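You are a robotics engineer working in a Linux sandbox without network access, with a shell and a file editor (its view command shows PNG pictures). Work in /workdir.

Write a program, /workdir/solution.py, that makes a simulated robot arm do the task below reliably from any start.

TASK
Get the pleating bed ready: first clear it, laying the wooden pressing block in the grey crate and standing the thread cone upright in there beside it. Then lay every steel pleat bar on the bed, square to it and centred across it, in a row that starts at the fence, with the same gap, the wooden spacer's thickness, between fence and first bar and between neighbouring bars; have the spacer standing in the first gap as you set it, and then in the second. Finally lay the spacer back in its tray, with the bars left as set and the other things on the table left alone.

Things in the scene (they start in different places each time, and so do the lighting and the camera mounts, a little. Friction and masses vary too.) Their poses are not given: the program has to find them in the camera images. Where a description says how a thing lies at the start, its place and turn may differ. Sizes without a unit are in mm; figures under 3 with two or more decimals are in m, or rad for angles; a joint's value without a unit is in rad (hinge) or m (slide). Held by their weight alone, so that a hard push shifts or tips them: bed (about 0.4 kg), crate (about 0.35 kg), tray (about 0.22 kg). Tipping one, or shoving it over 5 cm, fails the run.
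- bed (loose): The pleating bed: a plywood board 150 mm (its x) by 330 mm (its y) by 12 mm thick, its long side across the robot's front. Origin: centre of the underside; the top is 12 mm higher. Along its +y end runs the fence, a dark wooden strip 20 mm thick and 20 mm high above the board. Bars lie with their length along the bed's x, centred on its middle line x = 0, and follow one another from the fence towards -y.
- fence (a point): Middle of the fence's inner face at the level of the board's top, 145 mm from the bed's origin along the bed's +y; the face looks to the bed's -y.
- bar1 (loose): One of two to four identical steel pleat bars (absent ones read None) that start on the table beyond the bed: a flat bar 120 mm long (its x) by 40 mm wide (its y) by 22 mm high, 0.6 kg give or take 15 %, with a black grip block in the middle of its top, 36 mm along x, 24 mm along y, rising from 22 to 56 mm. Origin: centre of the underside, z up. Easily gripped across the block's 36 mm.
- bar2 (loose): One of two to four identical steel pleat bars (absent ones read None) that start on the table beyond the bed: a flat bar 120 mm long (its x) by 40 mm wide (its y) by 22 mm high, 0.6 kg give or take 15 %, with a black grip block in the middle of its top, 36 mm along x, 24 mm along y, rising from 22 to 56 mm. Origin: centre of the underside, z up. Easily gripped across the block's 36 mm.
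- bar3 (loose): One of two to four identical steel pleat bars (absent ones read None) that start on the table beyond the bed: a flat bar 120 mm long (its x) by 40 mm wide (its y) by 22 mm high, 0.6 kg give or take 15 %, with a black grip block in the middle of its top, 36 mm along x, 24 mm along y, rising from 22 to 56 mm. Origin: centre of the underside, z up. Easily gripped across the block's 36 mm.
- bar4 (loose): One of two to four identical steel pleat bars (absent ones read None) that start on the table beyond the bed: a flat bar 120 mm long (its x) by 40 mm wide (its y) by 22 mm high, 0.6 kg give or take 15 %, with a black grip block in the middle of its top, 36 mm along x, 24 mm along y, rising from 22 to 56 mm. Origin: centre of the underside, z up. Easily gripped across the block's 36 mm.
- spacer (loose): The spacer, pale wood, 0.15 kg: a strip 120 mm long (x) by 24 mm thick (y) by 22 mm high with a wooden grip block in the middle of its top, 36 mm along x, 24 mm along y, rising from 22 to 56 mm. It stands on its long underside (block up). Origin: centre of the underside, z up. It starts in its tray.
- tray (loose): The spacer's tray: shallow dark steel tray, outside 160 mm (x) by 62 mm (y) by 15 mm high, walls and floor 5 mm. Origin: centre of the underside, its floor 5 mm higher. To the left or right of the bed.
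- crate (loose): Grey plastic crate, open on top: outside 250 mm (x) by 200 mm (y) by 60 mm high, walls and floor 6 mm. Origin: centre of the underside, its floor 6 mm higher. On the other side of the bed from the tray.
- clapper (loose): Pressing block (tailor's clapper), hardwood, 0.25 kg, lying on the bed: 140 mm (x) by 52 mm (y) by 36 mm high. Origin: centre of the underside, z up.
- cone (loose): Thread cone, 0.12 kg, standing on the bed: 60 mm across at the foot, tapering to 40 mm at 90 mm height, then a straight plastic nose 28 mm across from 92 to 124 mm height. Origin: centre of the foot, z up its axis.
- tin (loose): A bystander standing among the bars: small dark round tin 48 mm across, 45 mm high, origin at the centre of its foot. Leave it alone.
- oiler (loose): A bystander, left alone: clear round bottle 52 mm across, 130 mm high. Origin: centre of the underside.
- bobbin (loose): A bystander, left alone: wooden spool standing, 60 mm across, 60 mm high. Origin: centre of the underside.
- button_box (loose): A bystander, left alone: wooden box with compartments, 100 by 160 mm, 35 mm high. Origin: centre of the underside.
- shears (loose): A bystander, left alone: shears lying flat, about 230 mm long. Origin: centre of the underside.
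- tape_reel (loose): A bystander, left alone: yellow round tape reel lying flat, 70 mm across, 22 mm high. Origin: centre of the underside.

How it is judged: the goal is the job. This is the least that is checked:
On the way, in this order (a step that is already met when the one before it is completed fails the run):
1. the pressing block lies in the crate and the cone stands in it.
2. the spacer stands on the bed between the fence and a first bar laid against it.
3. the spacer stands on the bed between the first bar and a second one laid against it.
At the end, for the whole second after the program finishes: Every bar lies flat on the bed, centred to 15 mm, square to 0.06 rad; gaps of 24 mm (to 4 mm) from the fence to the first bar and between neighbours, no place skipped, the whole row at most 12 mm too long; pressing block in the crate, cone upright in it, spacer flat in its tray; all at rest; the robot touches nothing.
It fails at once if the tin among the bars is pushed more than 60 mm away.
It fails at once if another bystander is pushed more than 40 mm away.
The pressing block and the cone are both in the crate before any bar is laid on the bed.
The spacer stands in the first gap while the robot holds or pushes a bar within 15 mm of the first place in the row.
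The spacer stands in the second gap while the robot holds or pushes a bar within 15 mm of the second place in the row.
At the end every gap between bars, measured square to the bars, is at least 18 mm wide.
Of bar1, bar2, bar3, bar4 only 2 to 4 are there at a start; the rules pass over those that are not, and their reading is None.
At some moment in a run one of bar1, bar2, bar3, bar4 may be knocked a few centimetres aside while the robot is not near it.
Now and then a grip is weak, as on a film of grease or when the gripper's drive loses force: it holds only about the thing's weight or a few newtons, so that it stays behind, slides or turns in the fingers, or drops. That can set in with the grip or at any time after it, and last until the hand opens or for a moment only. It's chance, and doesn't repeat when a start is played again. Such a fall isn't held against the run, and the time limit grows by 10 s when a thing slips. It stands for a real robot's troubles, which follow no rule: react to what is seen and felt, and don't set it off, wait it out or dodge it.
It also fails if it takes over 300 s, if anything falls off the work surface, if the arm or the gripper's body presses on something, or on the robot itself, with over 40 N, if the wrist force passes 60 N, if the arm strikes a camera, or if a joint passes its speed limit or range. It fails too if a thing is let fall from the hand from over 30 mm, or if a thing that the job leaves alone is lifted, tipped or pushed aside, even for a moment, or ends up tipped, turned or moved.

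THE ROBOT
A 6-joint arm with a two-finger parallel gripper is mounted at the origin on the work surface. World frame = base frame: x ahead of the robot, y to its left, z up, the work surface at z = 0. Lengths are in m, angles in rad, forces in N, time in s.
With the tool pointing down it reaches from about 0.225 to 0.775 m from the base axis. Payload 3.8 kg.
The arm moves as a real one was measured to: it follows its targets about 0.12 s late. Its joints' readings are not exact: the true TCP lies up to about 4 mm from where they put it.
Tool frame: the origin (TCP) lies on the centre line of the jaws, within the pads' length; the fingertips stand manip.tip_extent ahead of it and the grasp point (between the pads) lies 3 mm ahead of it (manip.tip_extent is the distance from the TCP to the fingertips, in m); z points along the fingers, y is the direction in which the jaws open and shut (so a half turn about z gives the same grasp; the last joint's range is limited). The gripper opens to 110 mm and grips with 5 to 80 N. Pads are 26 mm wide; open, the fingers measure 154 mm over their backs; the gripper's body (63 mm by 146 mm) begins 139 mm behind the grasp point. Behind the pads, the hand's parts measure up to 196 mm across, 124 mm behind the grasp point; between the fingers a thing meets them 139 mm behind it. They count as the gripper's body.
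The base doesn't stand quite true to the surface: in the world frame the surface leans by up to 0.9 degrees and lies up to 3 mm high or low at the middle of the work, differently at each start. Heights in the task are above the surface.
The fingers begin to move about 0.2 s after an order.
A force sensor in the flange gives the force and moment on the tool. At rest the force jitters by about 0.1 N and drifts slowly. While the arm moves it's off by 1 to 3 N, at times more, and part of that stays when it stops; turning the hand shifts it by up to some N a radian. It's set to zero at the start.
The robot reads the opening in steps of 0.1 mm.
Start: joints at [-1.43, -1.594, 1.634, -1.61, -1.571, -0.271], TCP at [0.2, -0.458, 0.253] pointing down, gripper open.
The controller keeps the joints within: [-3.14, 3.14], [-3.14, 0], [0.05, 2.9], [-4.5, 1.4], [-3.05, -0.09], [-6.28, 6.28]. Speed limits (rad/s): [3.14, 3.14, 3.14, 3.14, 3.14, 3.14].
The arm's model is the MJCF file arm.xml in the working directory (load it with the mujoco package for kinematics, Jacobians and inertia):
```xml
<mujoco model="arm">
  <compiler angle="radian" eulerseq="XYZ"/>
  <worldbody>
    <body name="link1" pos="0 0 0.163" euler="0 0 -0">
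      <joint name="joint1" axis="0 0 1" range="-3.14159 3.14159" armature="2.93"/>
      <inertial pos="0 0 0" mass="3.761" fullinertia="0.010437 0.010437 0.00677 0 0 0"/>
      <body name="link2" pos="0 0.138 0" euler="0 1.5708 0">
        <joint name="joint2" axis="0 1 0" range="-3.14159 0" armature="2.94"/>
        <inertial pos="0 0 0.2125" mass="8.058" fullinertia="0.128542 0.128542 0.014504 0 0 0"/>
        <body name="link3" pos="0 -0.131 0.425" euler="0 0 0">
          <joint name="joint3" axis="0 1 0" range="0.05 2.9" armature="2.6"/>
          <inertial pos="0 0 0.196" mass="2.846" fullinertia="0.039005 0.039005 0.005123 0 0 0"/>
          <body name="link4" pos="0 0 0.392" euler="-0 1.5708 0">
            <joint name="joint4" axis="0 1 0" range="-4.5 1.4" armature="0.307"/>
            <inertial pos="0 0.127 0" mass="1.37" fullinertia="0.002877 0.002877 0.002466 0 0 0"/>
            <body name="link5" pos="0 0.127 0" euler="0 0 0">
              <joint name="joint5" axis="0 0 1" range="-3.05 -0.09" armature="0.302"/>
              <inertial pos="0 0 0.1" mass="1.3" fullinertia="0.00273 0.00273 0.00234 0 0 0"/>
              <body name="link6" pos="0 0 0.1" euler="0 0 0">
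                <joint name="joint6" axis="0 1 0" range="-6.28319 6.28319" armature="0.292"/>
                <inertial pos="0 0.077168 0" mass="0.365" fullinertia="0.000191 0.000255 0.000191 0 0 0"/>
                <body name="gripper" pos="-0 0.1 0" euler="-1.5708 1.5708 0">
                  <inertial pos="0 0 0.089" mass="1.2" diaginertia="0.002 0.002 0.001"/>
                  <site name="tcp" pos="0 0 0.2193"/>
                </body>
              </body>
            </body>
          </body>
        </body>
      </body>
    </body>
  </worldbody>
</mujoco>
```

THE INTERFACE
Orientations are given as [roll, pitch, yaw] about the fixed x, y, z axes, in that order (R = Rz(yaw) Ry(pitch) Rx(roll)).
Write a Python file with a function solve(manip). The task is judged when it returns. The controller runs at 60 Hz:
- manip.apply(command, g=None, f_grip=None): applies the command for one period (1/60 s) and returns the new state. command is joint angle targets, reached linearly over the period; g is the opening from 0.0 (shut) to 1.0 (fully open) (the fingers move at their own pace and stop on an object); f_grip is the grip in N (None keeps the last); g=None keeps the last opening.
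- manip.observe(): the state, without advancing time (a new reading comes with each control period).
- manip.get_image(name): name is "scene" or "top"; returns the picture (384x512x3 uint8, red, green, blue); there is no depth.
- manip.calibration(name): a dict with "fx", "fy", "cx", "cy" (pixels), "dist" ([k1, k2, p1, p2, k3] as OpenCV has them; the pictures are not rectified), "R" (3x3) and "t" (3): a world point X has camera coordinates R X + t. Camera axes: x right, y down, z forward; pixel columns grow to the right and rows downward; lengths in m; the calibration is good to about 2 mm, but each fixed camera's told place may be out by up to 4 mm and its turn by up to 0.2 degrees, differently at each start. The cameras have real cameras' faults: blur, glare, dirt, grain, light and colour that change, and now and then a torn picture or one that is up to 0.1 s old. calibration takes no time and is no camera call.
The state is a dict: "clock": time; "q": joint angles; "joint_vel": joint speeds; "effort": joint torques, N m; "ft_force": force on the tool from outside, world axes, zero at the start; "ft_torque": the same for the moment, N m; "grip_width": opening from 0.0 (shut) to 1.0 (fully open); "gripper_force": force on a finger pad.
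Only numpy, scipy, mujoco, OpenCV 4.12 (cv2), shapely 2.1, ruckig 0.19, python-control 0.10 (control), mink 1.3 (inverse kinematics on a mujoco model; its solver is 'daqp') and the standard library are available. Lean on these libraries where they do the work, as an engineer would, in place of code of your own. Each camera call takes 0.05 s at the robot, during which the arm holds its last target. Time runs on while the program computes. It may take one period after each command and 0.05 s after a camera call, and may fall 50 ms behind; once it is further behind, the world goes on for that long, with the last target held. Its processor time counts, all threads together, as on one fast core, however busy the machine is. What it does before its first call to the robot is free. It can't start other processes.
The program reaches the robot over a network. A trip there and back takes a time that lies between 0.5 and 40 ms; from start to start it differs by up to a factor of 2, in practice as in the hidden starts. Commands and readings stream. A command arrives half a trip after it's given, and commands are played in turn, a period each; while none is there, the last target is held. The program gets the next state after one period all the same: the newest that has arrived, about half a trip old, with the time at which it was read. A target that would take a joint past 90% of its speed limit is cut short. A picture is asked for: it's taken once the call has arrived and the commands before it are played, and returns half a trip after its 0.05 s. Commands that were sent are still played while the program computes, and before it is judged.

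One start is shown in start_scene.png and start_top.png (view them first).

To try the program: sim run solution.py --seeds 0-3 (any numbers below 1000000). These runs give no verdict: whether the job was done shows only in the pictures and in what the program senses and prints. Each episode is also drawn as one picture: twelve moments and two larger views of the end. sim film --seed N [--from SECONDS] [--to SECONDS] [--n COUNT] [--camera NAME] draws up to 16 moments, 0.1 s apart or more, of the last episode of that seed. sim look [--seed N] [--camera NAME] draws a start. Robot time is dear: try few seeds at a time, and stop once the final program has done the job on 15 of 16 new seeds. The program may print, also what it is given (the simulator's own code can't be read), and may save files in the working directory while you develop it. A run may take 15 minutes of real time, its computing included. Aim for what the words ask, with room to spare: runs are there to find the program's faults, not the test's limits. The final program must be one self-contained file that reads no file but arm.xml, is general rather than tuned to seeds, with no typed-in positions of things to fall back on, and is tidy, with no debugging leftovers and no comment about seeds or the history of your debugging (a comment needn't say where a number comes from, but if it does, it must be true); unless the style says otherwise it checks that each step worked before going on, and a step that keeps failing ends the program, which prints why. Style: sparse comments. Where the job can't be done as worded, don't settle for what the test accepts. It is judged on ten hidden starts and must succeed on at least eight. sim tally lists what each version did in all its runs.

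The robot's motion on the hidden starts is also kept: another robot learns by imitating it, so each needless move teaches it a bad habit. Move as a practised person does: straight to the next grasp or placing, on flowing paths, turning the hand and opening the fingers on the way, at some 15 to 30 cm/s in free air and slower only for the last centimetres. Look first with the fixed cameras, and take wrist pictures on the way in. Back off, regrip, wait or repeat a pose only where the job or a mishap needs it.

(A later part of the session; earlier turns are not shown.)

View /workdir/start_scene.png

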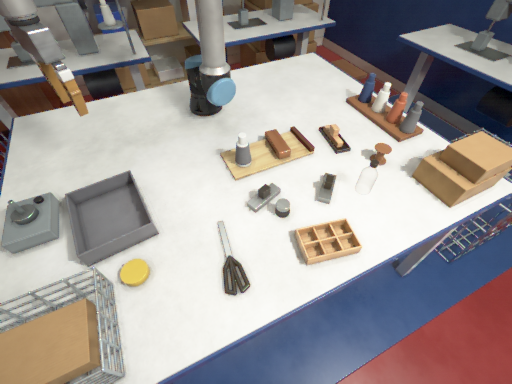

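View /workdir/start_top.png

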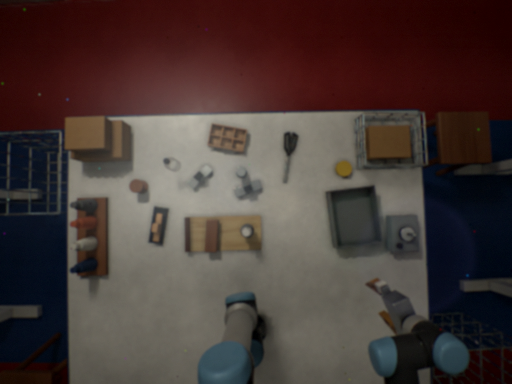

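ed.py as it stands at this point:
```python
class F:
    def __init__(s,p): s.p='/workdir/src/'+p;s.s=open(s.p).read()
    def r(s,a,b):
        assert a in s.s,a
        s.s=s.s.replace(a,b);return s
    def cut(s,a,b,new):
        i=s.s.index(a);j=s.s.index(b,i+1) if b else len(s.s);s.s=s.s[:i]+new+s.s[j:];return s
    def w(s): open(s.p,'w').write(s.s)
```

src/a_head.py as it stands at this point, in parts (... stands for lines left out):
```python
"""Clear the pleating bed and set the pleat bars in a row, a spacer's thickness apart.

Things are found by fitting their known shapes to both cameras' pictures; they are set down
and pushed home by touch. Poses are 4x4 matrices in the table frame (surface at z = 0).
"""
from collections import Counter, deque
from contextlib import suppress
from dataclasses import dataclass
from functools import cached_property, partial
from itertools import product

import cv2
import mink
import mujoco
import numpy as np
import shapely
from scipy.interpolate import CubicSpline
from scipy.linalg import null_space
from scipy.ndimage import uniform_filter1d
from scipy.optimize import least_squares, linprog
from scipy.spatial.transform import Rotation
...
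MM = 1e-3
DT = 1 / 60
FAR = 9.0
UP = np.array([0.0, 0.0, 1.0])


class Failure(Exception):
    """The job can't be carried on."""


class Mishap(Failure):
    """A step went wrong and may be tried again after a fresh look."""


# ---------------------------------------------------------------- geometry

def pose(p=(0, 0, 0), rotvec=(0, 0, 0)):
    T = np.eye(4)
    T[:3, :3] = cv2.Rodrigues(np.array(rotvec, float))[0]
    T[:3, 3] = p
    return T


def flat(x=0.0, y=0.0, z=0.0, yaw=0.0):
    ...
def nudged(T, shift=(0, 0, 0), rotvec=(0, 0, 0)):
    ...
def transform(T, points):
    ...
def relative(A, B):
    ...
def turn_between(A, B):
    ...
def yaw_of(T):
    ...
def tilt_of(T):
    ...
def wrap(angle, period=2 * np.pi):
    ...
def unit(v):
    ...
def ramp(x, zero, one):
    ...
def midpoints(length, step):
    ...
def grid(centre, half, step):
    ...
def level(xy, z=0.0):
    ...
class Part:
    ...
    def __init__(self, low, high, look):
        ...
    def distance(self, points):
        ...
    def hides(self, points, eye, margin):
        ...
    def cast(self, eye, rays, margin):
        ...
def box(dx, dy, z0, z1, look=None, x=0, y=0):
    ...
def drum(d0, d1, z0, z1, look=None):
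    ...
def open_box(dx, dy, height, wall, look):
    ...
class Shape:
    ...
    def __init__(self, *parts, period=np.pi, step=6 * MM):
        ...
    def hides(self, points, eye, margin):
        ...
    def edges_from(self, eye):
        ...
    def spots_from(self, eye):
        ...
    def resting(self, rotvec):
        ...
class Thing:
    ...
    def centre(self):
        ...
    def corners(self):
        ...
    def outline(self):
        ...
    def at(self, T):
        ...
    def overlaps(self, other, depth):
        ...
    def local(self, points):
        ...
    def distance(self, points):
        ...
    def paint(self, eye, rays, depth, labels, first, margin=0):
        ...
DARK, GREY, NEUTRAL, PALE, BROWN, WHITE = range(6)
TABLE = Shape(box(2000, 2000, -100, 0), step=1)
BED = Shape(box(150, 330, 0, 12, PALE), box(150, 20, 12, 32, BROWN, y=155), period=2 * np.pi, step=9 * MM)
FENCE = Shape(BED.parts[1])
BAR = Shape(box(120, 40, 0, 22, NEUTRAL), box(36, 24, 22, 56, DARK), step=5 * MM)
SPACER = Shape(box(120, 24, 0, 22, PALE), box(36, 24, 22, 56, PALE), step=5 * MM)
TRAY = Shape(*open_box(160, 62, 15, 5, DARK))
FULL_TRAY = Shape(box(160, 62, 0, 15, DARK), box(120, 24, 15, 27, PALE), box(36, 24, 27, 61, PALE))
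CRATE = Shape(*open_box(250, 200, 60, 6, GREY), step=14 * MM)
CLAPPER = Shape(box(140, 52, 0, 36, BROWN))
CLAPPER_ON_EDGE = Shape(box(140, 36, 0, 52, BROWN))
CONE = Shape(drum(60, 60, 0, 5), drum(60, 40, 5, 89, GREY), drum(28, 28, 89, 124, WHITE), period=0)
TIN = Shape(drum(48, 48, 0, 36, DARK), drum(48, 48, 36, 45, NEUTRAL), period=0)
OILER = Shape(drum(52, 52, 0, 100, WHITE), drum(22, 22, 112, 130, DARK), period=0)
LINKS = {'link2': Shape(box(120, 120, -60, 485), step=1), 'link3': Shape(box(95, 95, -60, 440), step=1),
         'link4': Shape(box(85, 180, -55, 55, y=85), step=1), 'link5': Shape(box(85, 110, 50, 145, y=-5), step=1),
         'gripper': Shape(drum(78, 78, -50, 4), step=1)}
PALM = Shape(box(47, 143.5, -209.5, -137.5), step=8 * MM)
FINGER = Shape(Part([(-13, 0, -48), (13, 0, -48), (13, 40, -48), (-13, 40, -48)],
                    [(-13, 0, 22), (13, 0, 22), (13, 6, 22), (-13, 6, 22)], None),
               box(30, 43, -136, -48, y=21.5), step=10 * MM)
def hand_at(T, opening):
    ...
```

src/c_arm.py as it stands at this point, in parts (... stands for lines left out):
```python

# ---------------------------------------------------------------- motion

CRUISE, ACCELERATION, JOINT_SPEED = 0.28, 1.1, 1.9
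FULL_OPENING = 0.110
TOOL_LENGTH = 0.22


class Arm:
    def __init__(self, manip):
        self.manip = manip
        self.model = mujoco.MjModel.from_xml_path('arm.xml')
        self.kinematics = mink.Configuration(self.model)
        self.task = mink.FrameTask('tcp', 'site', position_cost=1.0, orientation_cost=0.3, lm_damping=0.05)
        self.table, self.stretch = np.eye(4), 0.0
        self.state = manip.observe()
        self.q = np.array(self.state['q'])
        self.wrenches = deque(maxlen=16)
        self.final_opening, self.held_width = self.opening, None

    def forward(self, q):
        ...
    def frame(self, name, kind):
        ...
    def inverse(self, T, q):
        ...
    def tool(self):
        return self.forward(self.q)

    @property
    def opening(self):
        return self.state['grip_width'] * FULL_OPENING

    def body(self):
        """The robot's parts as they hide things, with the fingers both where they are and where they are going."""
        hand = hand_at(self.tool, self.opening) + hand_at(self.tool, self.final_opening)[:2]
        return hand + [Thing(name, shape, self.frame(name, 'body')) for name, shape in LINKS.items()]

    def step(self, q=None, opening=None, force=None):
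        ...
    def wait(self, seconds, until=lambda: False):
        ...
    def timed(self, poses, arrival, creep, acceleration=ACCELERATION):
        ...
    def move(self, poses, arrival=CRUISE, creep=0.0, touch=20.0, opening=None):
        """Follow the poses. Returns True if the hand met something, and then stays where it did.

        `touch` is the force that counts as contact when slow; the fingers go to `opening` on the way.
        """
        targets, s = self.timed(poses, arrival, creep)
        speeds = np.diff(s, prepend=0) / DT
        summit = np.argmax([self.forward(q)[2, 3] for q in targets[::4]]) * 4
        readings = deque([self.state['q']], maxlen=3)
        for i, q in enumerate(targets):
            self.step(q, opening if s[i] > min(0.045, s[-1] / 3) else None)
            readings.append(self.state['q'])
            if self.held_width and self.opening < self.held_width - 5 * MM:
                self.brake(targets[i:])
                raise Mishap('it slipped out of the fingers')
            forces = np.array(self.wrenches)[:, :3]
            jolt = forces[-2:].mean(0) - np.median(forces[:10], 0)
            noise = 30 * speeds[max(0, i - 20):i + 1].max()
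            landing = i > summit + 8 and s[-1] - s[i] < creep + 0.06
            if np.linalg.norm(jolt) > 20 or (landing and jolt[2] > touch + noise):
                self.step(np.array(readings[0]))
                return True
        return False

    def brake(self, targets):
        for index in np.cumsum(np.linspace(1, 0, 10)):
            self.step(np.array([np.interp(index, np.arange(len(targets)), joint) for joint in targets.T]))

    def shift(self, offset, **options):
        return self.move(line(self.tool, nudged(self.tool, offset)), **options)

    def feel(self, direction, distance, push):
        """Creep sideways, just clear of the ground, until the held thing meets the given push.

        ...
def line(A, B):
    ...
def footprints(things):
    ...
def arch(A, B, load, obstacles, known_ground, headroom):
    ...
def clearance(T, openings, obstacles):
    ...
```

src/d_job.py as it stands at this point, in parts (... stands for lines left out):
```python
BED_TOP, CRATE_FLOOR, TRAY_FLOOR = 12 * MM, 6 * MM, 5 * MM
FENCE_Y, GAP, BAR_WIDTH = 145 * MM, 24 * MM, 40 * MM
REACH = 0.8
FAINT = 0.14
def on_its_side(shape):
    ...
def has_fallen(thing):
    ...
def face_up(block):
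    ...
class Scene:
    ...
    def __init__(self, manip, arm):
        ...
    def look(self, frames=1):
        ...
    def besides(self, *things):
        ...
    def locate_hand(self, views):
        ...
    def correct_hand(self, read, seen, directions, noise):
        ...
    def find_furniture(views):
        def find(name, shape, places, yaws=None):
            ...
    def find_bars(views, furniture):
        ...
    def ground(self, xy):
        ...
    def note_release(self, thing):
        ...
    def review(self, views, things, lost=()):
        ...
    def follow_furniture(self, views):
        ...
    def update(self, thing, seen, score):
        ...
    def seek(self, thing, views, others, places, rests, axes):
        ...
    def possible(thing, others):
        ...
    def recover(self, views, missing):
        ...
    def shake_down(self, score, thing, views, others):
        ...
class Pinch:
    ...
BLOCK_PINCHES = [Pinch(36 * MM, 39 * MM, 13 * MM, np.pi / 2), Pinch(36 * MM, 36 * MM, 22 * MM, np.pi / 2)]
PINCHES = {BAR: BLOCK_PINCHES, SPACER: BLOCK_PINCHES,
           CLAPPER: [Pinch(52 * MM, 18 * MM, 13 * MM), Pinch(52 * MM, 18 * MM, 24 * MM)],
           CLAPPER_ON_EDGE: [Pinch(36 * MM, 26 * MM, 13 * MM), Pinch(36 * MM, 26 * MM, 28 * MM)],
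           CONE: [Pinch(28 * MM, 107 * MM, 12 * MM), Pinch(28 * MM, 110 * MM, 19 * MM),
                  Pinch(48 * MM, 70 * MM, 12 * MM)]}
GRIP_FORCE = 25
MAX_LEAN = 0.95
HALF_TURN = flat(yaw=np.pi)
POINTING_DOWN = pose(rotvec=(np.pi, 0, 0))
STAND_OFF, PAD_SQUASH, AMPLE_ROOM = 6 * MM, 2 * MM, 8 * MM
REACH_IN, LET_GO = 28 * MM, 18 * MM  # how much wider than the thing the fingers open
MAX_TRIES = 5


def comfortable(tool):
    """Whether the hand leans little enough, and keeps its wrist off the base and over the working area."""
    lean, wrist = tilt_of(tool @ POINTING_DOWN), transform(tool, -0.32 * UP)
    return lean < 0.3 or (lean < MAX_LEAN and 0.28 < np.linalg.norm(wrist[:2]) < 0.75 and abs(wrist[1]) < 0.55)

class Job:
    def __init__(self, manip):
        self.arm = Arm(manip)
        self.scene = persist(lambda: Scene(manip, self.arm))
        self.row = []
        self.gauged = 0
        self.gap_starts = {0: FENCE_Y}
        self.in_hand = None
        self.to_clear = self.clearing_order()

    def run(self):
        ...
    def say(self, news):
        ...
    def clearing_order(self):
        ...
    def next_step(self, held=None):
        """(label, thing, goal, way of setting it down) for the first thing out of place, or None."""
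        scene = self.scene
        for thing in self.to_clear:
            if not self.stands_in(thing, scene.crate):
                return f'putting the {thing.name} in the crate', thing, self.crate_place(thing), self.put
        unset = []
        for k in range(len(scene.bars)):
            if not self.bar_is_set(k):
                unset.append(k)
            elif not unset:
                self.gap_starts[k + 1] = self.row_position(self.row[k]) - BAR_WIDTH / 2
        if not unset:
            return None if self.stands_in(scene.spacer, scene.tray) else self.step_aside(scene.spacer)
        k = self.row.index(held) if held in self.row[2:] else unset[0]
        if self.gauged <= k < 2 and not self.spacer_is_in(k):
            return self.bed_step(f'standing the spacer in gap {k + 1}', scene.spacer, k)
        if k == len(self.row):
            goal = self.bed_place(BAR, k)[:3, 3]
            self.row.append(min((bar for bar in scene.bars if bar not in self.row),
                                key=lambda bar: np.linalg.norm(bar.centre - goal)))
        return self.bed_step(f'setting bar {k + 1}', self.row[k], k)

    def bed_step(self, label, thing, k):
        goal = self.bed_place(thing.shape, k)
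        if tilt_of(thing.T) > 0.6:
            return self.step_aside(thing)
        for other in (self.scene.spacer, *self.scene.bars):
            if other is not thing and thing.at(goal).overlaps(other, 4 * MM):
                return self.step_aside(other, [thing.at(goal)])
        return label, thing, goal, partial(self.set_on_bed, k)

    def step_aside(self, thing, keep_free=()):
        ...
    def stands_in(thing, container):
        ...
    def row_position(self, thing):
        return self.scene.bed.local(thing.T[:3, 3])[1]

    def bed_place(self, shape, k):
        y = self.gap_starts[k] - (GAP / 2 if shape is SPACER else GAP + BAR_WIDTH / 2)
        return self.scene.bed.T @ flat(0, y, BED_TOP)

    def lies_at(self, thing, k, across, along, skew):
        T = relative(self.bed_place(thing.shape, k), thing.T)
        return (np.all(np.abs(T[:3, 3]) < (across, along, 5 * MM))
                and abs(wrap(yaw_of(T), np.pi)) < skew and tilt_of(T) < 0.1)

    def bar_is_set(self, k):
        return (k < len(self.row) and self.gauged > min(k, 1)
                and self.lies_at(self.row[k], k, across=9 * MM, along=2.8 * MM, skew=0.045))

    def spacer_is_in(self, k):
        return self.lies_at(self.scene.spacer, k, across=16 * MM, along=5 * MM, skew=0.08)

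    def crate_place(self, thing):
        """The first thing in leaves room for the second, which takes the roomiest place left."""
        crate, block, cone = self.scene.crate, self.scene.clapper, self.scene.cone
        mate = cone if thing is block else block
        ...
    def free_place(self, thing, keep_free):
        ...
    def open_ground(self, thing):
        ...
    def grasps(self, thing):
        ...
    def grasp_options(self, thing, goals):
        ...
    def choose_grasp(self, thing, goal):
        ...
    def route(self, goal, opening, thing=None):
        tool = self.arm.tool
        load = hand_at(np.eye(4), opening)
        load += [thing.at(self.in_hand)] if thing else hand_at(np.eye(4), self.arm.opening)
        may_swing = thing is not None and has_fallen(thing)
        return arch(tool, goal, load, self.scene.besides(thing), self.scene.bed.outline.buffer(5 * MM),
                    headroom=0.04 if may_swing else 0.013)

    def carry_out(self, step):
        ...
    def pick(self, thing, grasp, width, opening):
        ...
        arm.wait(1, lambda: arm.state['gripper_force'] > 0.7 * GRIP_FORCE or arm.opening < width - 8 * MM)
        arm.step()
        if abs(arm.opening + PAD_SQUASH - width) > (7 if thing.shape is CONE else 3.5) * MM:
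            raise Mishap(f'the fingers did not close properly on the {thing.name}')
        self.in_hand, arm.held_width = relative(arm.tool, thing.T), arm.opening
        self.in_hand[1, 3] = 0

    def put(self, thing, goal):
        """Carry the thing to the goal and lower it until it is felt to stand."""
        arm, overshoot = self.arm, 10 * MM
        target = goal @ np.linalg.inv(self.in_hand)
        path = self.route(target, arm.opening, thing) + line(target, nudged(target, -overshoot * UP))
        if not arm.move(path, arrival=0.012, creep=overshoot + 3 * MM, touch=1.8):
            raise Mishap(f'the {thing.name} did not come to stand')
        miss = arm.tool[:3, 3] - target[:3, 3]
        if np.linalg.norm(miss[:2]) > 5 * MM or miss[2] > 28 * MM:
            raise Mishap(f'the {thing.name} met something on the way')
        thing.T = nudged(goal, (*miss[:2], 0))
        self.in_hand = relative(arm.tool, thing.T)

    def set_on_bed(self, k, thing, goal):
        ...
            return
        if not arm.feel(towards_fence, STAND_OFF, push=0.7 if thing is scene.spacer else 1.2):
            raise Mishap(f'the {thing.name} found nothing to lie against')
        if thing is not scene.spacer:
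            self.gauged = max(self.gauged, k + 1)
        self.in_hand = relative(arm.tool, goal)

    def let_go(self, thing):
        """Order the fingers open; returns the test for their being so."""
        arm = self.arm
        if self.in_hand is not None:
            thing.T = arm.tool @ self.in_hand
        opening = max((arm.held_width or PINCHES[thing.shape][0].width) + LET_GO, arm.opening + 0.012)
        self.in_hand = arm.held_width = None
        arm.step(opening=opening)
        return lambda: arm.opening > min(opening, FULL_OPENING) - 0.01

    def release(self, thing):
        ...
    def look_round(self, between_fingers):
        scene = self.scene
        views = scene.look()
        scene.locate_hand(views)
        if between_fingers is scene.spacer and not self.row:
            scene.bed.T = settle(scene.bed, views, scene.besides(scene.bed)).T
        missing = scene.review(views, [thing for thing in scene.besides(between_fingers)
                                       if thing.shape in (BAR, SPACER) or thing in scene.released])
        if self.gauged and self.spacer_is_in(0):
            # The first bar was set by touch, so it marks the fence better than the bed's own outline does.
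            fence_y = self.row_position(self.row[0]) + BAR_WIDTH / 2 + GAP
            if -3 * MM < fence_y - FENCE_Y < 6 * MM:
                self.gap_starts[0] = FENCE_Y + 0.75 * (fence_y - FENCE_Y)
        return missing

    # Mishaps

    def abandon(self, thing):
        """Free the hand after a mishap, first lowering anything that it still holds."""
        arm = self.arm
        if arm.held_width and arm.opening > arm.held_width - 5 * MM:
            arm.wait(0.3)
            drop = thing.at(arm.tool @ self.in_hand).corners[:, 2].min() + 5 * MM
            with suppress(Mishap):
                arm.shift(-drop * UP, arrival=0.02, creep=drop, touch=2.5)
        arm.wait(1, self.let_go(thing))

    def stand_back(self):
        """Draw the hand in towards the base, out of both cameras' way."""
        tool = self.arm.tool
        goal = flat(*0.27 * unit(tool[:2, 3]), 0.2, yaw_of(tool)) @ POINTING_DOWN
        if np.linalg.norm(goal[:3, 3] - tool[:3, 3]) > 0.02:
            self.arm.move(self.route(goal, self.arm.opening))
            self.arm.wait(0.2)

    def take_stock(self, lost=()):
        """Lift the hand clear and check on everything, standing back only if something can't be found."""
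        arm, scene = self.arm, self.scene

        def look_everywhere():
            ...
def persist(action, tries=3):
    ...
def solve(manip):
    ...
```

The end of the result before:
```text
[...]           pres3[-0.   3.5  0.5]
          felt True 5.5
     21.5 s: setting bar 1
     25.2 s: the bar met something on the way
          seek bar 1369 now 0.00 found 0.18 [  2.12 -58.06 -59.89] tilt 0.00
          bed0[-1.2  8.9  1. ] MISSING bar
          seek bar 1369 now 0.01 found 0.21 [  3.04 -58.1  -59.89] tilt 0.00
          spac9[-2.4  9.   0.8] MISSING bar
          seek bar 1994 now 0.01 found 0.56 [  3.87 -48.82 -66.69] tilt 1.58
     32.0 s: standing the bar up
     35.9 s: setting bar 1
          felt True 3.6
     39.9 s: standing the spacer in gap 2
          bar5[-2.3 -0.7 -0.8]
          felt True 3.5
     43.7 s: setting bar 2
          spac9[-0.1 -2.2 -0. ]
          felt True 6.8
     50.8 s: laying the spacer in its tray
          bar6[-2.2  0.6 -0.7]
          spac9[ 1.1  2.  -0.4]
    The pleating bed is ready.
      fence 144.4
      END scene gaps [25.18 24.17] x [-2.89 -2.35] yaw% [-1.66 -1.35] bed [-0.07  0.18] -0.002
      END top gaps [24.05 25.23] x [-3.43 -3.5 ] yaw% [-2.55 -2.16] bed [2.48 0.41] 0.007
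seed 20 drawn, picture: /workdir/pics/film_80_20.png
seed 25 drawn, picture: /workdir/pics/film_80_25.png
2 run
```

```bash
cd /workdir && sim film --seed 25 --from 23.3 --to 28 --n 16; cat pl.py; OMP_NUM_THREADS=1 python pl.py 25 22.5 29
```

```text
picture: /workdir/pics/part_3_25.png
import pickle,sys,numpy as np,probe,matplotlib.pyplot as pl
L=pickle.load(open(f'data/run{sys.argv[1]}.pkl','rb'));a,b=map(float,sys.argv[2:4])
S=[x for x in L['st'] if a<=x[1]['clock']<=b];t=[s['clock'] for _,s in S];g=lambda k:np.array([s[k] for _,s in S])
f,ax=pl.subplots(5,figsize=(19,13),sharex=True);P=np.array([probe.fk(s['q'])[0] for _,s in S]);C=np.array([probe.fk(q)[0] for q,_ in S]);m=np.median(P,0)
ax[0].plot(t,(P-m)*1e3);ax[0].plot(t,(C-m)*1e3,':');ax[1].plot(t,g('ft_force'),'.-',ms=3);ax[2].plot(t,g('ft_torque'),'.-',ms=3);ax[3].plot(t,g('grip_width')*110);ax[3].plot(t,g('gripper_force'));ax[4].plot(t[1:],np.linalg.norm(np.diff(P,axis=0),axis=1)/np.maximum(np.diff(t),1e-3))
if b-a<6:ax[0].set_ylim(-12,12)
for x in ax:x.grid()
pl.tight_layout();pl.savefig('pics/z.png')
```

View /workdir/pics/part_3_25.png

View /workdir/pics/z.png

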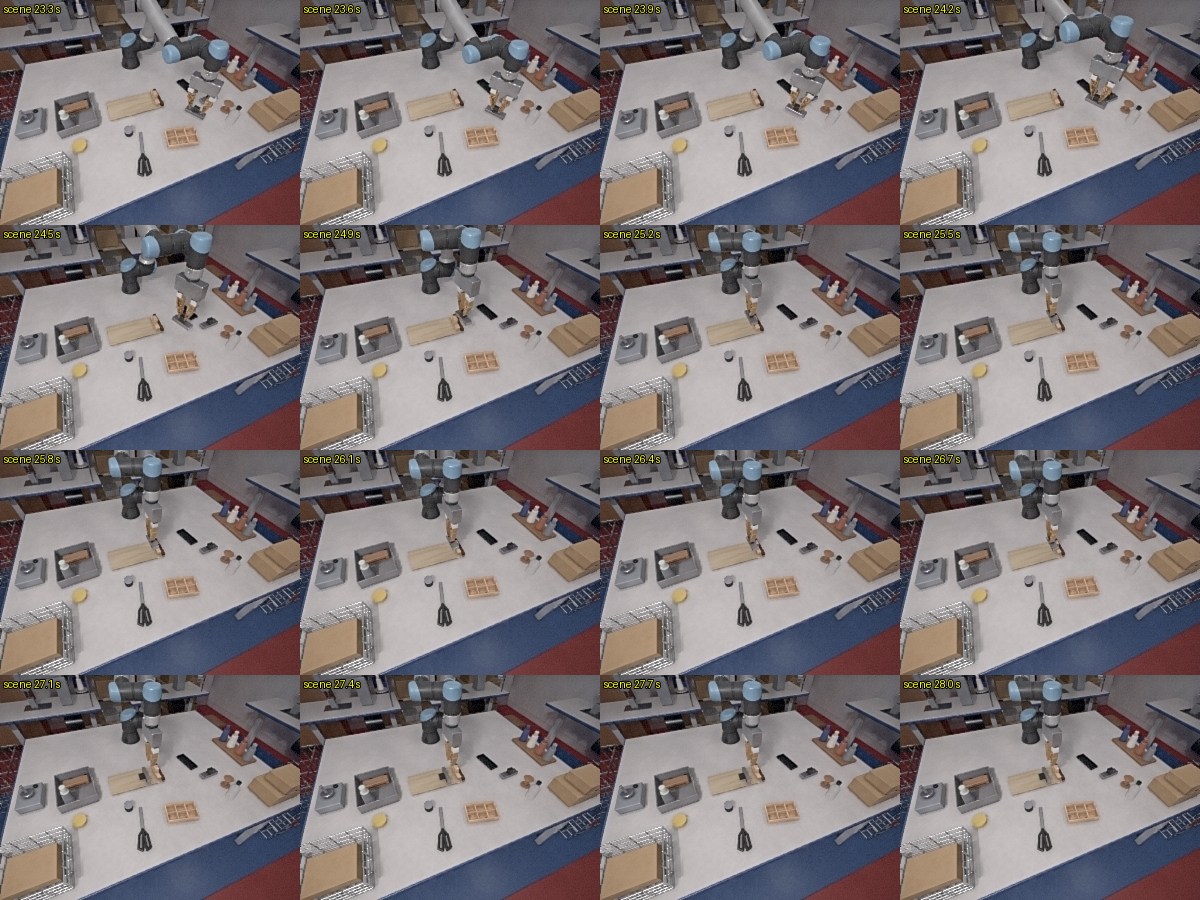

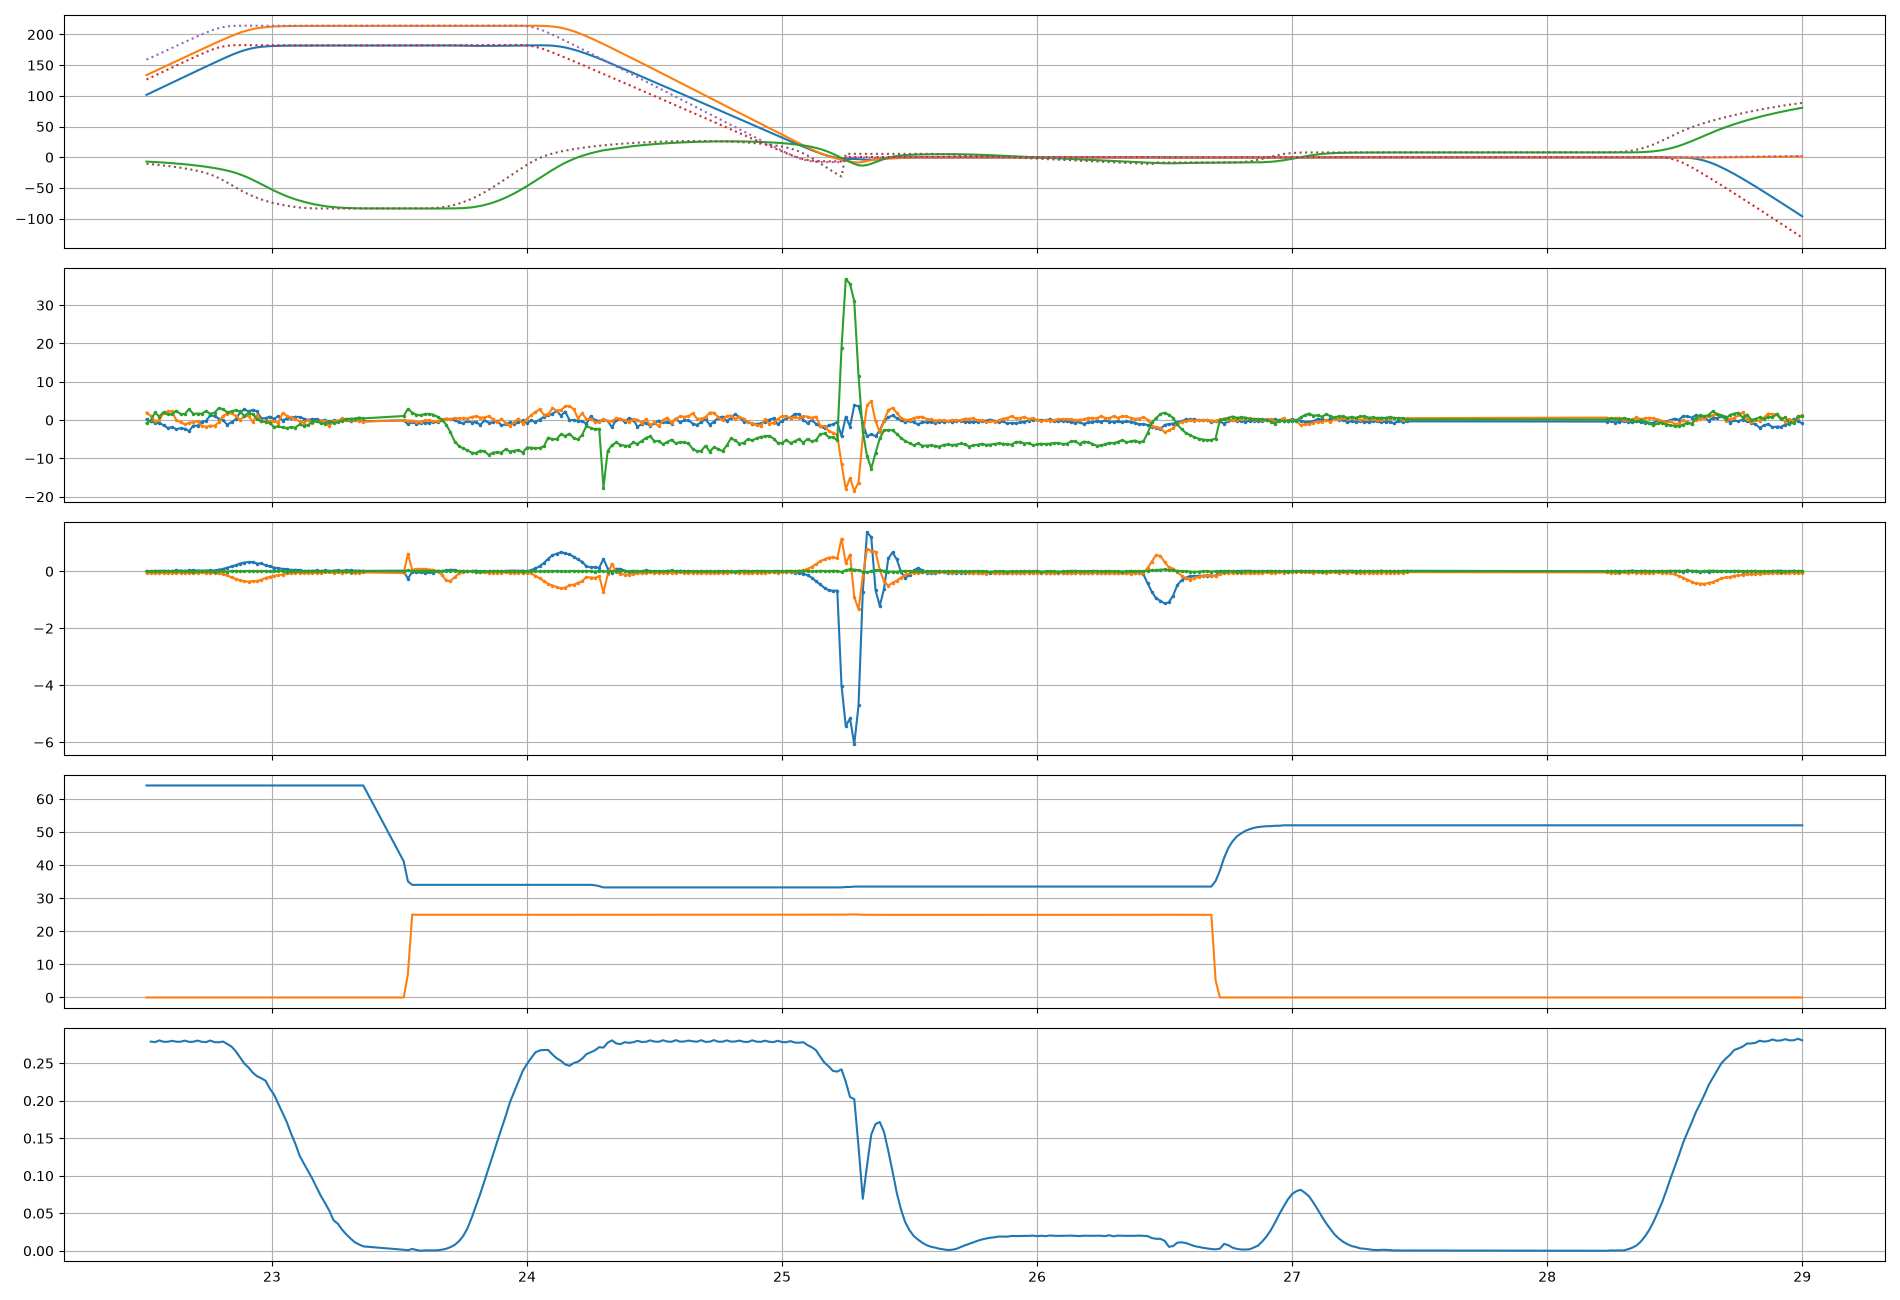

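```bash
cd /workdir && cat > t18.py <<'E'
import pickle,sys,glob,numpy as np
for f in sorted(glob.glob('data/run*.pkl')) if len(sys.argv)<2 else [f'data/run{a}.pkl' for a in sys.argv[1:]]:
    S=[s for _,s in pickle.load(open(f,'rb'))['st']]
    if len(S)<50:continue
    g=lambda k:np.array([s[k] for s in S]);t,w,F,fz=g('clock'),g('grip_width')*110,g('gripper_force'),g('ft_force')[:,2]
    on=np.r_[0,F>12,0];a=np.flatnonzero(np.diff(on)>0);b=np.flatnonzero(np.diff(on)<0);o=[]
    for i,j in zip(a,b):
        if j-i<60:continue
        k=np.arange(i+35,j-15);sp=min(fz[n]-np.median(fz[n-15:n-5]) for n in k)
        o.append('%.0fs w%.0f %+.1f|%+.1f sp%.0f'%(t[i],w[i+12],w[i+12]-w[i+2],w[i+12:j-8].min()-w[i+12],sp))
    print(f[8:-4],' ; '.join(o))
E
python t18.py
```

```text
0 6s w50 +0.0|+0.0 sp-3 ; 12s w25 +0.0|+0.0 sp-3 ; 18s w34 +0.0|+0.0 sp-6 ; 23s w34 +0.0|+0.0 sp-7 ; 28s w34 +0.0|+0.0 sp-8 ; 33s w34 +0.0|+0.0 sp-9 ; 38s w34 +0.0|+0.0 sp-3 ; 43s w34 +0.0|-0.1 sp-4 ; 48s w34 +0.0|+0.0 sp-3
100 5s w50 +0.0|+0.0 sp-5 ; 12s w25 +0.0|+0.0 sp-3 ; 19s w34 +0.0|+0.0 sp-11 ; 26s w34 -0.1|+0.0 sp-6 ; 30s w34 +0.0|+0.0 sp-10 ; 35s w34 -0.1|+0.0 sp-6 ; 41s w34 +0.0|+0.0 sp-4 ; 46s w34 +0.0|+0.0 sp-3
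101 6s w50 +0.0|+0.0 sp-5 ; 12s w25 +0.0|+0.0 sp-2 ; 18s w34 +0.0|+0.0 sp-7 ; 24s w34 -0.1|+0.0 sp-9 ; 29s w34 +0.0|+0.0 sp-9 ; 33s w34 +0.0|+0.0 sp-4 ; 42s w34 +0.0|+0.0 sp-7 ; 47s w34 +0.0|+0.0 sp-5 ; 51s w34 +0.0|+0.0 sp-2
102 5s w50 +0.0|+0.0 sp-3 ; 10s w25 +0.0|-0.1 sp-3 ; 18s w34 +0.0|+0.0 sp-8 ; 24s w34 -0.1|-0.1 sp-5 ; 29s w34 +0.0|+0.0 sp-8 ; 34s w34 +0.0|+0.0 sp-7 ; 39s w34 +0.0|+0.0 sp-4
103 5s w50 +0.0|+0.0 sp-4 ; 12s w25 +0.0|+0.0 sp-3 ; 20s w34 +0.0|+0.0 sp-3 ; 28s w34 +0.0|+0.0 sp-8 ; 33s w34 +0.0|+0.0 sp-4 ; 38s w34 +0.0|+0.0 sp-8 ; 43s w34 +0.0|+0.0 sp-4
104 
105 
106 5s w50 +0.0|+0.0 sp-2 ; 18s w50 +0.0|+0.0 sp-4 ; 23s w25 +0.0|+0.0 sp-3 ; 29s w34 +0.0|+0.0 sp-9 ; 47s w34 +0.0|+0.0 sp-4 ; 53s w34 +0.0|+0.0 sp-6 ; 60s w34 +0.0|+0.0 sp-10 ; 66s w34 +0.0|+0.0 sp-4 ; 71s w34 +0.0|+0.0 sp-4 ; 75s w34 +0.0|+0.0 sp-4
107 7s w50 +0.0|+0.0 sp-2 ; 15s w50 +0.0|+0.0 sp-5 ; 20s w25 +0.0|+0.0 sp-4 ; 26s w34 +0.0|+0.0 sp-7 ; 31s w34 +0.0|+0.0 sp-3 ; 35s w34 +0.0|+0.0 sp-9 ; 40s w34 +0.0|+0.0 sp-7 ; 45s w34 -0.1|+0.0 sp-5 ; 53s w34 +0.0|+0.0 sp-6 ; 58s w34 +0.0|+0.0 sp-7
14 6s w50 +0.0|+0.0 sp-4 ; 12s w25 +0.0|+0.0 sp-4 ; 19s w34 +0.0|+0.0 sp-8 ; 25s w34 +0.0|+0.0 sp-5 ; 30s w34 +0.0|+0.0 sp-9 ; 36s w34 +0.0|+0.0 sp-8 ; 42s w34 -0.1|+0.0 sp-4 ; 47s w34 +0.0|+0.0 sp-4 ; 52s w34 +0.0|+0.0 sp-4 ; 58s w34 +0.0|+0.0 sp-6
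20 6s w25 +0.0|+0.0 sp-3 ; 11s w50 +0.0|+0.0 sp-4 ; 18s w34 +0.0|+0.0 sp-3 ; 24s w34 +0.0|+0.0 sp-8 ; 29s w34 +0.0|+0.0 sp-6 ; 34s w34 +0.0|+0.0 sp-8 ; 40s w34 +0.0|+0.0 sp-3 ; 44s w34 +0.0|+0.0 sp-3 ; 49s w34 +0.0|+0.0 sp-1
22 5s w50 +0.0|-0.1 sp-5 ; 10s w25 +0.0|-0.1 sp-4 ; 16s w34 +0.0|+0.0 sp-10 ; 22s w34 +0.0|+0.0 sp-7 ; 27s w34 +0.0|+0.0 sp-9 ; 32s w34 +0.0|+0.0 sp-9 ; 38s w34 +0.0|+0.0 sp-3 ; 43s w34 +0.0|+0.0 sp-4 ; 48s w34 +0.0|+0.0 sp-4
25 5s w25 +0.0|+0.0 sp-5 ; 11s w50 +0.0|+0.0 sp-4 ; 18s w34 +0.0|+0.0 sp-10 ; 24s w34 +0.0|-0.8 sp-13 ; 34s w34 +0.0|+0.0 sp-4 ; 37s w34 +0.0|+0.0 sp-10 ; 41s w34 +0.0|+0.0 sp-9 ; 46s w34 +0.0|+0.0 sp-9 ; 52s w34 +0.0|+0.0 sp-5
29 6s w50 +0.0|+0.0 sp-4 ; 11s w25 +0.0|+0.0 sp-4 ; 17s w34 +0.0|+0.0 sp-7 ; 23s w33 -0.1|+0.0 sp-6 ; 28s w34 +0.0|+0.0 sp-7 ; 33s w34 +0.0|+0.0 sp-7 ; 37s w34 +0.0|+0.0 sp-4
3 5s w50 +0.0|+0.0 sp-4 ; 10s w25 +0.0|+0.0 sp-3 ; 18s w34 +0.0|+0.0 sp-9 ; 25s w34 +0.0|+0.0 sp-8 ; 28s w34 +0.0|+0.0 sp-8 ; 31s w34 +0.0|+0.0 sp-1 ; 34s w34 +0.0|+0.0 sp-9 ; 40s w34 +0.0|+0.0 sp-12 ; 46s w34 +0.0|+0.0 sp-7 ; 52s w34 +0.0|+0.0 sp-11 ; 57s w34 +0.0|+0.0 sp-7 ; 63s w34 +0.0|+0.0 sp-9 ; 71s w34 +0.0|+0.0 sp-10 ; 78s w34 +0.0|+0.0 sp-4
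37 5s w50 +0.0|+0.0 sp-5 ; 11s w25 +0.0|+0.0 sp-5 ; 17s w34 +0.0|+0.0 sp-11 ; 25s w33 +0.0|+0.0 sp-11 ; 31s w34 +0.0|+0.0 sp-11 ; 37s w34 +0.0|+0.0 sp-10 ; 46s w34 +0.0|+0.0 sp-8 ; 51s w34 +0.0|+0.0 sp-9 ; 57s w34 +0.0|+0.0 sp-3 ; 62s w33 +0.0|+0.0 sp-6 ; 72s w34 +0.0|+0.0 sp-3
4 6s w50 +0.0|+0.0 sp-4 ; 12s w25 +0.0|+0.0 sp-3 ; 18s w34 +0.0|+0.0 sp-7 ; 27s w34 +0.0|+0.0 sp-10 ; 32s w34 +0.0|+0.0 sp-8 ; 37s w34 +0.0|+0.0 sp-9 ; 43s w34 +0.0|+0.0 sp-4 ; 48s w34 +0.0|+0.0 sp-5 ; 53s w34 +0.0|+0.0 sp-3
```

```bash
cd /workdir && grep -E "^seed [0-9]+:|touch dz|slipped|met some|properly|nothing" alllog | cut -c1-70; python - <<'E'
import pickle,glob,numpy as np
from collections import Counter
C=Counter()
for f in ['20','25','100','101','102','103']:
    S=[s for _,s in pickle.load(open(f'data/run{f}.pkl','rb'))['st']]
    g=lambda k:np.array([s[k] for s in S]);w,F=g('grip_width')*110,g('gripper_force')
    on=np.r_[0,F>17.5,0]
    for i,j in zip(np.flatnonzero(np.diff(on)>0),np.flatnonzero(np.diff(on)<0)):
        C[tuple((w[i:i+4]-w[i+8]).round(1).tolist())]+=1
        if w[i:j].min()<w[i+4]-3:print(f,w[i:i+45].round(1))
print(C)
E
```

```text
seed 3: ran (83.8 s, 3.26 s of it while the program computed)
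          touch dz -0.8 w 50.1
          touch dz 0.1 w 25.4
          touch dz 0.4 w 34.2
          touch dz 0.3 w 34.2
          touch dz 0.2 w 34.2
          touch dz 0.2 w 34.2
          touch dz -5.0 w 34.4
          touch dz -2.8 w 33.6
     44.6 s: the hand met something on its way to the bar
     46.8 s: the bar met something on the way
          touch dz -0.0 w 34.2
          touch dz -2.8 w 33.8
          touch dz -2.6 w 33.8
          touch dz -2.6 w 33.6
          touch dz -0.0 w 34.0
seed 4: ran (60.32 s, 2.97 s of it while the program computed)
          touch dz 0.3 w 50.5
          touch dz -0.5 w 25.5
     17.9 s: it slipped out of the fingers
          touch dz -0.1 w 34.4
          touch dz 1.4 w 33.9
          touch dz 0.2 w 34.4
          touch dz 1.6 w 33.8
          touch dz 1.7 w 33.8
          touch dz 1.3 w 33.8
          touch dz 0.4 w 34.6
seed 0: ran (99.12 s, 21.33 s of it while the program computed)
          touch dz 1.4 w 50.3
          touch dz 0.8 w 25.4
          touch dz 0.5 w 34.2
     26.1 s: it slipped out of the fingers
          touch dz 3.3 w 34.2
          touch dz 0.3 w 33.6
          touch dz 0.9 w 34.3
          touch dz 0.2 w 33.8
          touch dz 0.8 w 33.6
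          touch dz 0.4 w 33.6
          touch dz 0.6 w 33.8
          touch dz 1.6 w 33.8
          touch dz 0.4 w 33.8
          touch dz 0.4 w 33.8
          touch dz 0.3 w 34.4
seed 4: ran (59.15 s, 7.56 s of it while the program computed)
          touch dz 0.4 w 50.5
          touch dz 0.1 w 25.5
          touch dz 0.3 w 34.4
     24.4 s: it slipped out of the fingers
          touch dz 0.7 w 33.8
          touch dz 0.8 w 34.4
          touch dz 0.7 w 33.8
          touch dz 0.8 w 33.8
          touch dz 0.8 w 33.8
          touch dz 0.7 w 34.4
seed 14: ran (62.98 s, 6.3 s of it while the program computed)
          touch dz -4.9 w 50.5
          touch dz -3.2 w 25.5
          touch dz -1.3 w 34.4
          touch dz -0.3 w 33.9
          touch dz 1.3 w 34.3
          touch dz 1.2 w 33.9
          touch dz -1.9 w 34.0
          touch dz 3.6 w 33.9
          touch dz 1.9 w 34.4
          touch dz 0.7 w 34.0
seed 22: ran (76.36 s, 14.03 s of it while the program computed)
          touch dz -1.5 w 50.2
          touch dz -1.3 w 25.5
          touch dz -1.1 w 34.2
          touch dz 0.3 w 33.8
          touch dz 0.6 w 33.5
          touch dz 0.4 w 34.2
          touch dz 0.4 w 33.6
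          touch dz -1.4 w 33.5
          touch dz 0.1 w 33.5
          touch dz -1.7 w 33.5
          touch dz 0.1 w 33.5
          touch dz 2.2 w 34.0
seed 0: ran (3.5 s, 1.79 s of it while the program computed)
seed 22: ran (3.62 s, 1.89 s of it while the program computed)
seed 29: ran (3.62 s, 1.93 s of it while the program computed)
seed 37: ran (3.67 s, 1.94 s of it while the program computed)
seed 0: ran (21.21 s, 2.83 s of it while the program computed)
seed 22: ran (21.39 s, 2.63 s of it while the program computed)
seed 29: ran (21.48 s, 2.39 s of it while the program computed)
          touch dz -2.8
          touch dz -2.1
          touch dz -2.6
seed 37: ran (21.17 s, 2.64 s of it while the program computed)
seed 0: ran (53.36 s, 3.88 s of it while the program computed)
seed 22: ran (53.6 s, 2.97 s of it while the program computed)
          touch dz 2.4
          touch dz -2.7
          touch dz -3.1
          touch dz 3.4
seed 29: ran (43.03 s, 3.18 s of it while the program computed)
          touch dz -2.6
          touch dz -2.4
          touch dz 3.8
seed 37: ran (78.24 s, 3.7 s of it while the program computed)
          touch dz 2.1
     22.4 s: it slipped out of the fingers
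     40.8 s: it slipped out of the fingers
          touch dz 3.0
seed 100: ran (51.88 s, 3.04 s of it while the program computed)
          touch dz 4.1
          touch dz 2.5
          touch dz 2.9
          touch dz 4.4
seed 101: ran (57.45 s, 3.61 s of it while the program computed)
          touch dz -2.1
seed 102: ran (45.38 s, 2.88 s of it while the program computed)
seed 103: ran (49.05 s, 3.12 s of it while the program computed)
seed 104: stopped at 20.87 s: the arm or the gripper's body pressed on
          touch dz 2.9
     12.9 s: it slipped out of the fingers
     20.8 s: the hand met something on its way to the cone
seed 105: ran (50.07 s, 24.02 s of it while the program computed)
     14.1 s: it slipped out of the fingers
seed 106: ran (81.11 s, 12.4 s of it while the program computed)
      7.0 s: it slipped out of the fingers
     14.2 s: the hand met something on its way to the pressing block
     37.0 s: it slipped out of the fingers
     57.8 s: it slipped out of the fingers
seed 107: ran (62.73 s, 6.38 s of it while the program computed)
      8.8 s: it slipped out of the fingers
          touch dz -3.2
     32.5 s: it slipped out of the fingers
     50.0 s: it slipped out of the fingers
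seed 104: ran (8.0 s, 3.23 s of it while the program computed)
seed 105: ran (8.34 s, 3.61 s of it while the program computed)
seed 20: ran (53.24 s, 3.32 s of it while the program computed)
seed 25: ran (57.71 s, 5.66 s of it while the program computed)
     25.2 s: the bar met something on the way
Counter({(0.0, 0.0, 0.0, 0.0): 35, (0.1, 0.0, 0.0, 0.0): 11, (-0.1, 0.0, 0.0, 0.0): 2, (0.0, -0.1, 0.0, 0.0): 1, (-8.7, -8.7, -8.7, -8.7): 1})
```

```bash
cd /workdir && cp -r src /tmp/src_bak && python - <<'E'
from ed import F
F('a_head.py').r('''may be tried again after a fresh look."""
''','''may be tried again after a fresh look."""


class Slide(Mishap):
    """The thing in the hand has slid, but is still held."""
''').w()
(F('c_arm.py')
.r('TOOL_LENGTH = 0.22\n','TOOL_LENGTH = 0.22\nMAX_SAG = 24 * MM\n')
.r('''        self.final_opening, self.held_width = self.opening, None
''','''        self.final_opening, self.held_width = self.opening, None
        self.sag = 0.0  # how much lower than it was gripped the held thing may hang
''')
.r('''    def body(self):''','''    @property
    def holds(self):
        return self.held_width is not None and self.opening > self.held_width - 5 * MM

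    def body(self):''')
.r('''            if self.held_width and self.opening < self.held_width - 5 * MM:
                self.brake(targets[i:])
                raise Mishap('it slipped out of the fingers')
''','''            self.check_grip(targets[i:])
''')
.cut('    def brake(self','    def shift(self','''    def check_grip(self, path_left):
        """Brake if the fingers close further: they do so a little when less of the thing lies between the pads."""
        if self.held_width is None or self.opening > self.held_width - (5 if self.sag else 0.25) * MM:
            return
        for index in np.cumsum(np.linspace(1, 0, 10)):
            self.step(np.array([np.interp(index, np.arange(len(path_left)), joint) for joint in path_left.T]))
        if self.wait(0.15, lambda: not self.holds):
            raise Mishap('it slipped out of the fingers')
        self.sag = MAX_SAG
        raise Slide('it slid in the fingers')

''').w())
(F('d_job.py')
.r('        if self.gauged <= k < 2 and not self.spacer_is_in(k):','        if k < GAUGED_GAPS and not self.spacer_is_in(k):')
.r('held in self.row[2:]','held in self.row[GAUGED_GAPS:]')
.r('MAX_TRIES = 5\n','GAUGED_GAPS = 2\nMAX_TRIES = 5\n')
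.r('        self.gauged = 0\n','        self.gauged = set()\n')
.r('''        for other in (self.scene.spacer, *self.scene.bars):
            if other is not thing and thing.at(goal).overlaps(other, 4 * MM):
                return self.step_aside(other, [thing.at(goal)])
''','''        landing = thing.at(goal @ flat(y=-self.stand_off(thing, k)))
        in_place = [thing, *self.row[:k]] + [self.scene.spacer] * (k < GAUGED_GAPS)
        for other in (self.scene.spacer, *self.scene.bars):
            if other not in in_place and landing.overlaps(other, -4 * MM):
                return self.step_aside(other, [landing])
''')
.r('''    def lies_at(self''','''    def stand_off(self, thing, k):
        """How far short of its place the thing lands, to be pushed home from there."""
        if thing is self.scene.spacer:
            return STAND_OFF
        spacer_edge = self.scene.bed.local(self.scene.spacer.corners)[:, 1].min()
        return STAND_OFF + max(0, self.gap_starts[k] - GAP - spacer_edge) if k < GAUGED_GAPS else 0

    def lies_at(self''')
.cut('    def bar_is_set','    def spacer_is_in','''    def bar_is_set(self, k):
        if k < GAUGED_GAPS:
            return k in self.gauged and self.lies_at(self.row[k], k, across=10 * MM, along=3.2 * MM, skew=0.05)
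        return k < len(self.row) and self.lies_at(self.row[k], k, across=9 * MM, along=2.8 * MM, skew=0.045)

''')
.r('''        may_swing = thing is not None and has_fallen(thing)
        return arch(tool, goal, load, self.scene.besides(thing), self.scene.bed.outline.buffer(5 * MM),
                    headroom=0.04 if may_swing else 0.013)
''','''        headroom = 0.013 if thing is None else 0.04 if has_fallen(thing) else 0.017 + self.arm.sag
        return arch(tool, goal, load, self.scene.besides(thing), self.scene.bed.outline.buffer(5 * MM), headroom)
''')
.cut('    def put(self','    def let_go','''    def lower_onto(self, thing, target):
        arm, overshoot = self.arm, 10 * MM
        path = self.route(target, arm.opening, thing) + line(target, nudged(target, -overshoot * UP))
        if not arm.move(path, arrival=0.012, creep=overshoot + arm.sag + 3 * MM, touch=1.8):
            raise Mishap(f'the {thing.name} did not come to stand')

    def put(self, thing, goal):
        """Carry the thing to the goal and lower it until it is felt to stand."""
        arm, target = self.arm, goal @ np.linalg.inv(self.in_hand)
        try:
            self.lower_onto(thing, target)
        except Slide as slide:
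            self.say(slide)
            self.lower_onto(thing, target)
        miss = arm.tool[:3, 3] - target[:3, 3]
        if np.linalg.norm(miss[:2]) > 5 * MM or miss[2] > max(14 * MM, arm.sag + 4 * MM):
            raise Mishap(f'the {thing.name} met something on the way')
        thing.T = nudged(goal, (*miss[:2], 0))
        self.in_hand = relative(arm.tool, thing.T)

    def set_on_bed(self, k, thing, goal):
        """Where the spacer serves, land the thing clear of its neighbour and push it home by touch."""
        spacer, towards_fence, stand_off = self.scene.spacer, self.scene.bed.T[:3, 1], self.stand_off(thing, k)
        if thing is not spacer:
            self.gauged.discard(k)
        self.put(thing, nudged(goal, -stand_off * towards_fence))
        if k >= GAUGED_GAPS:
            return
        if not self.arm.feel(towards_fence, stand_off, push=0.7 if thing is spacer else 1.2):
            raise Mishap(f'the {thing.name} found nothing to lie against')
        if thing is not spacer:
            self.gauged.add(k)
        self.in_hand = relative(self.arm.tool, goal)

''')
.r('''        self.in_hand = arm.held_width = None
''','''        self.in_hand, arm.held_width, arm.sag = None, None, 0.0
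''')
.r('if self.gauged and self.spacer_is_in(0):','if 0 in self.gauged and self.spacer_is_in(0):')
.cut('    def abandon','    def stand_back','''    def abandon(self, thing):
        """Free the hand after a mishap; a thing still held in the air is first set down on free ground."""
        arm = self.arm
        arm.wait(0.3, lambda: not arm.holds)
        if arm.holds:
            held = thing.at(arm.tool @ self.in_hand)
            foot = np.append(held.centre[:2], held.corners[:, 2].min())
            if foot[2] > self.scene.ground(foot[None, :2])[0, 2] + 8 * MM:
                arm.sag = MAX_SAG
                try:
                    self.put(thing, nudged(held.T, self.free_place(thing, [held])[:3, 3] - foot))
                except Mishap as mishap:
                    if arm.holds:
                        raise Failure(f"the {thing.name} can't be set down safely: {mishap}") from mishap
        arm.wait(1, self.let_go(thing))

''').w())
F('a_head.py').r('from contextlib import suppress\n','').w()
E
grep -n suppress src/*; grep -B1 -A32 "^seed 10[0-3]:" alllog | grep -E "^seed|seek|setting|spacer"
```

```text
src/z_dev.py:4:np.set_printoptions(precision=2, suppress=True, linewidth=200)
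seed 100: ran (51.88 s, 3.04 s of it while the program computed)
          seek bar 0.09 now 0.00 found 0.37 [33.68 13.77  0.  ] tilt 0.00
     15.2 s: standing the spacer in gap 1
     23.7 s: setting bar 1
     29.1 s: standing the spacer in gap 2
     33.1 s: setting bar 2
     38.7 s: setting bar 3
     44.2 s: laying the spacer in its tray
seed 101: ran (57.45 s, 3.61 s of it while the program computed)
          seek bar 0.09 now 0.41 found 0.41 [ 0.02 -0.2   0.  ] tilt 0.00
     14.5 s: standing the spacer in gap 1
     22.5 s: setting bar 1
     27.3 s: standing the spacer in gap 2
     31.5 s: setting bar 2
     37.2 s: setting bar 3
          seek bar 0.09 now 0.00 found 0.49 [-41.23 -19.93  -0.  ] tilt 0.00
     39.8 s: setting bar 2
     44.9 s: setting bar 3
     49.7 s: laying the spacer in its tray
seed 102: ran (45.38 s, 2.88 s of it while the program computed)
          seek bar 0.09 now 0.02 found 0.51 [33.38 26.87  0.  ] tilt 0.00
     13.8 s: standing the spacer in gap 1
     21.9 s: setting bar 1
     28.1 s: standing the spacer in gap 2
     32.0 s: setting bar 2
     38.1 s: laying the spacer in its tray
seed 103: ran (49.05 s, 3.12 s of it while the program computed)
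     15.4 s: standing the spacer in gap 1
          seek bar 0.09 now 0.12 found 0.40 [  9.69 -27.77   0.  ] tilt 0.00
     26.0 s: setting bar 1
     31.4 s: standing the spacer in gap 2
     35.5 s: setting bar 2
          seek bar 0.09 now 0.28 found 0.22 [-16.06  21.1    0.  ] tilt 0.00
     41.9 s: laying the spacer in its tray
seed 100 drawn, picture: /workdir/pics/film_72_100.png
seed 101 drawn, picture: /workdir/pics/film_72_101.png
seed 102 drawn, picture: /workdir/pics/film_72_102.png
seed 103 drawn, picture: /workdir/pics/film_72_103.png
```

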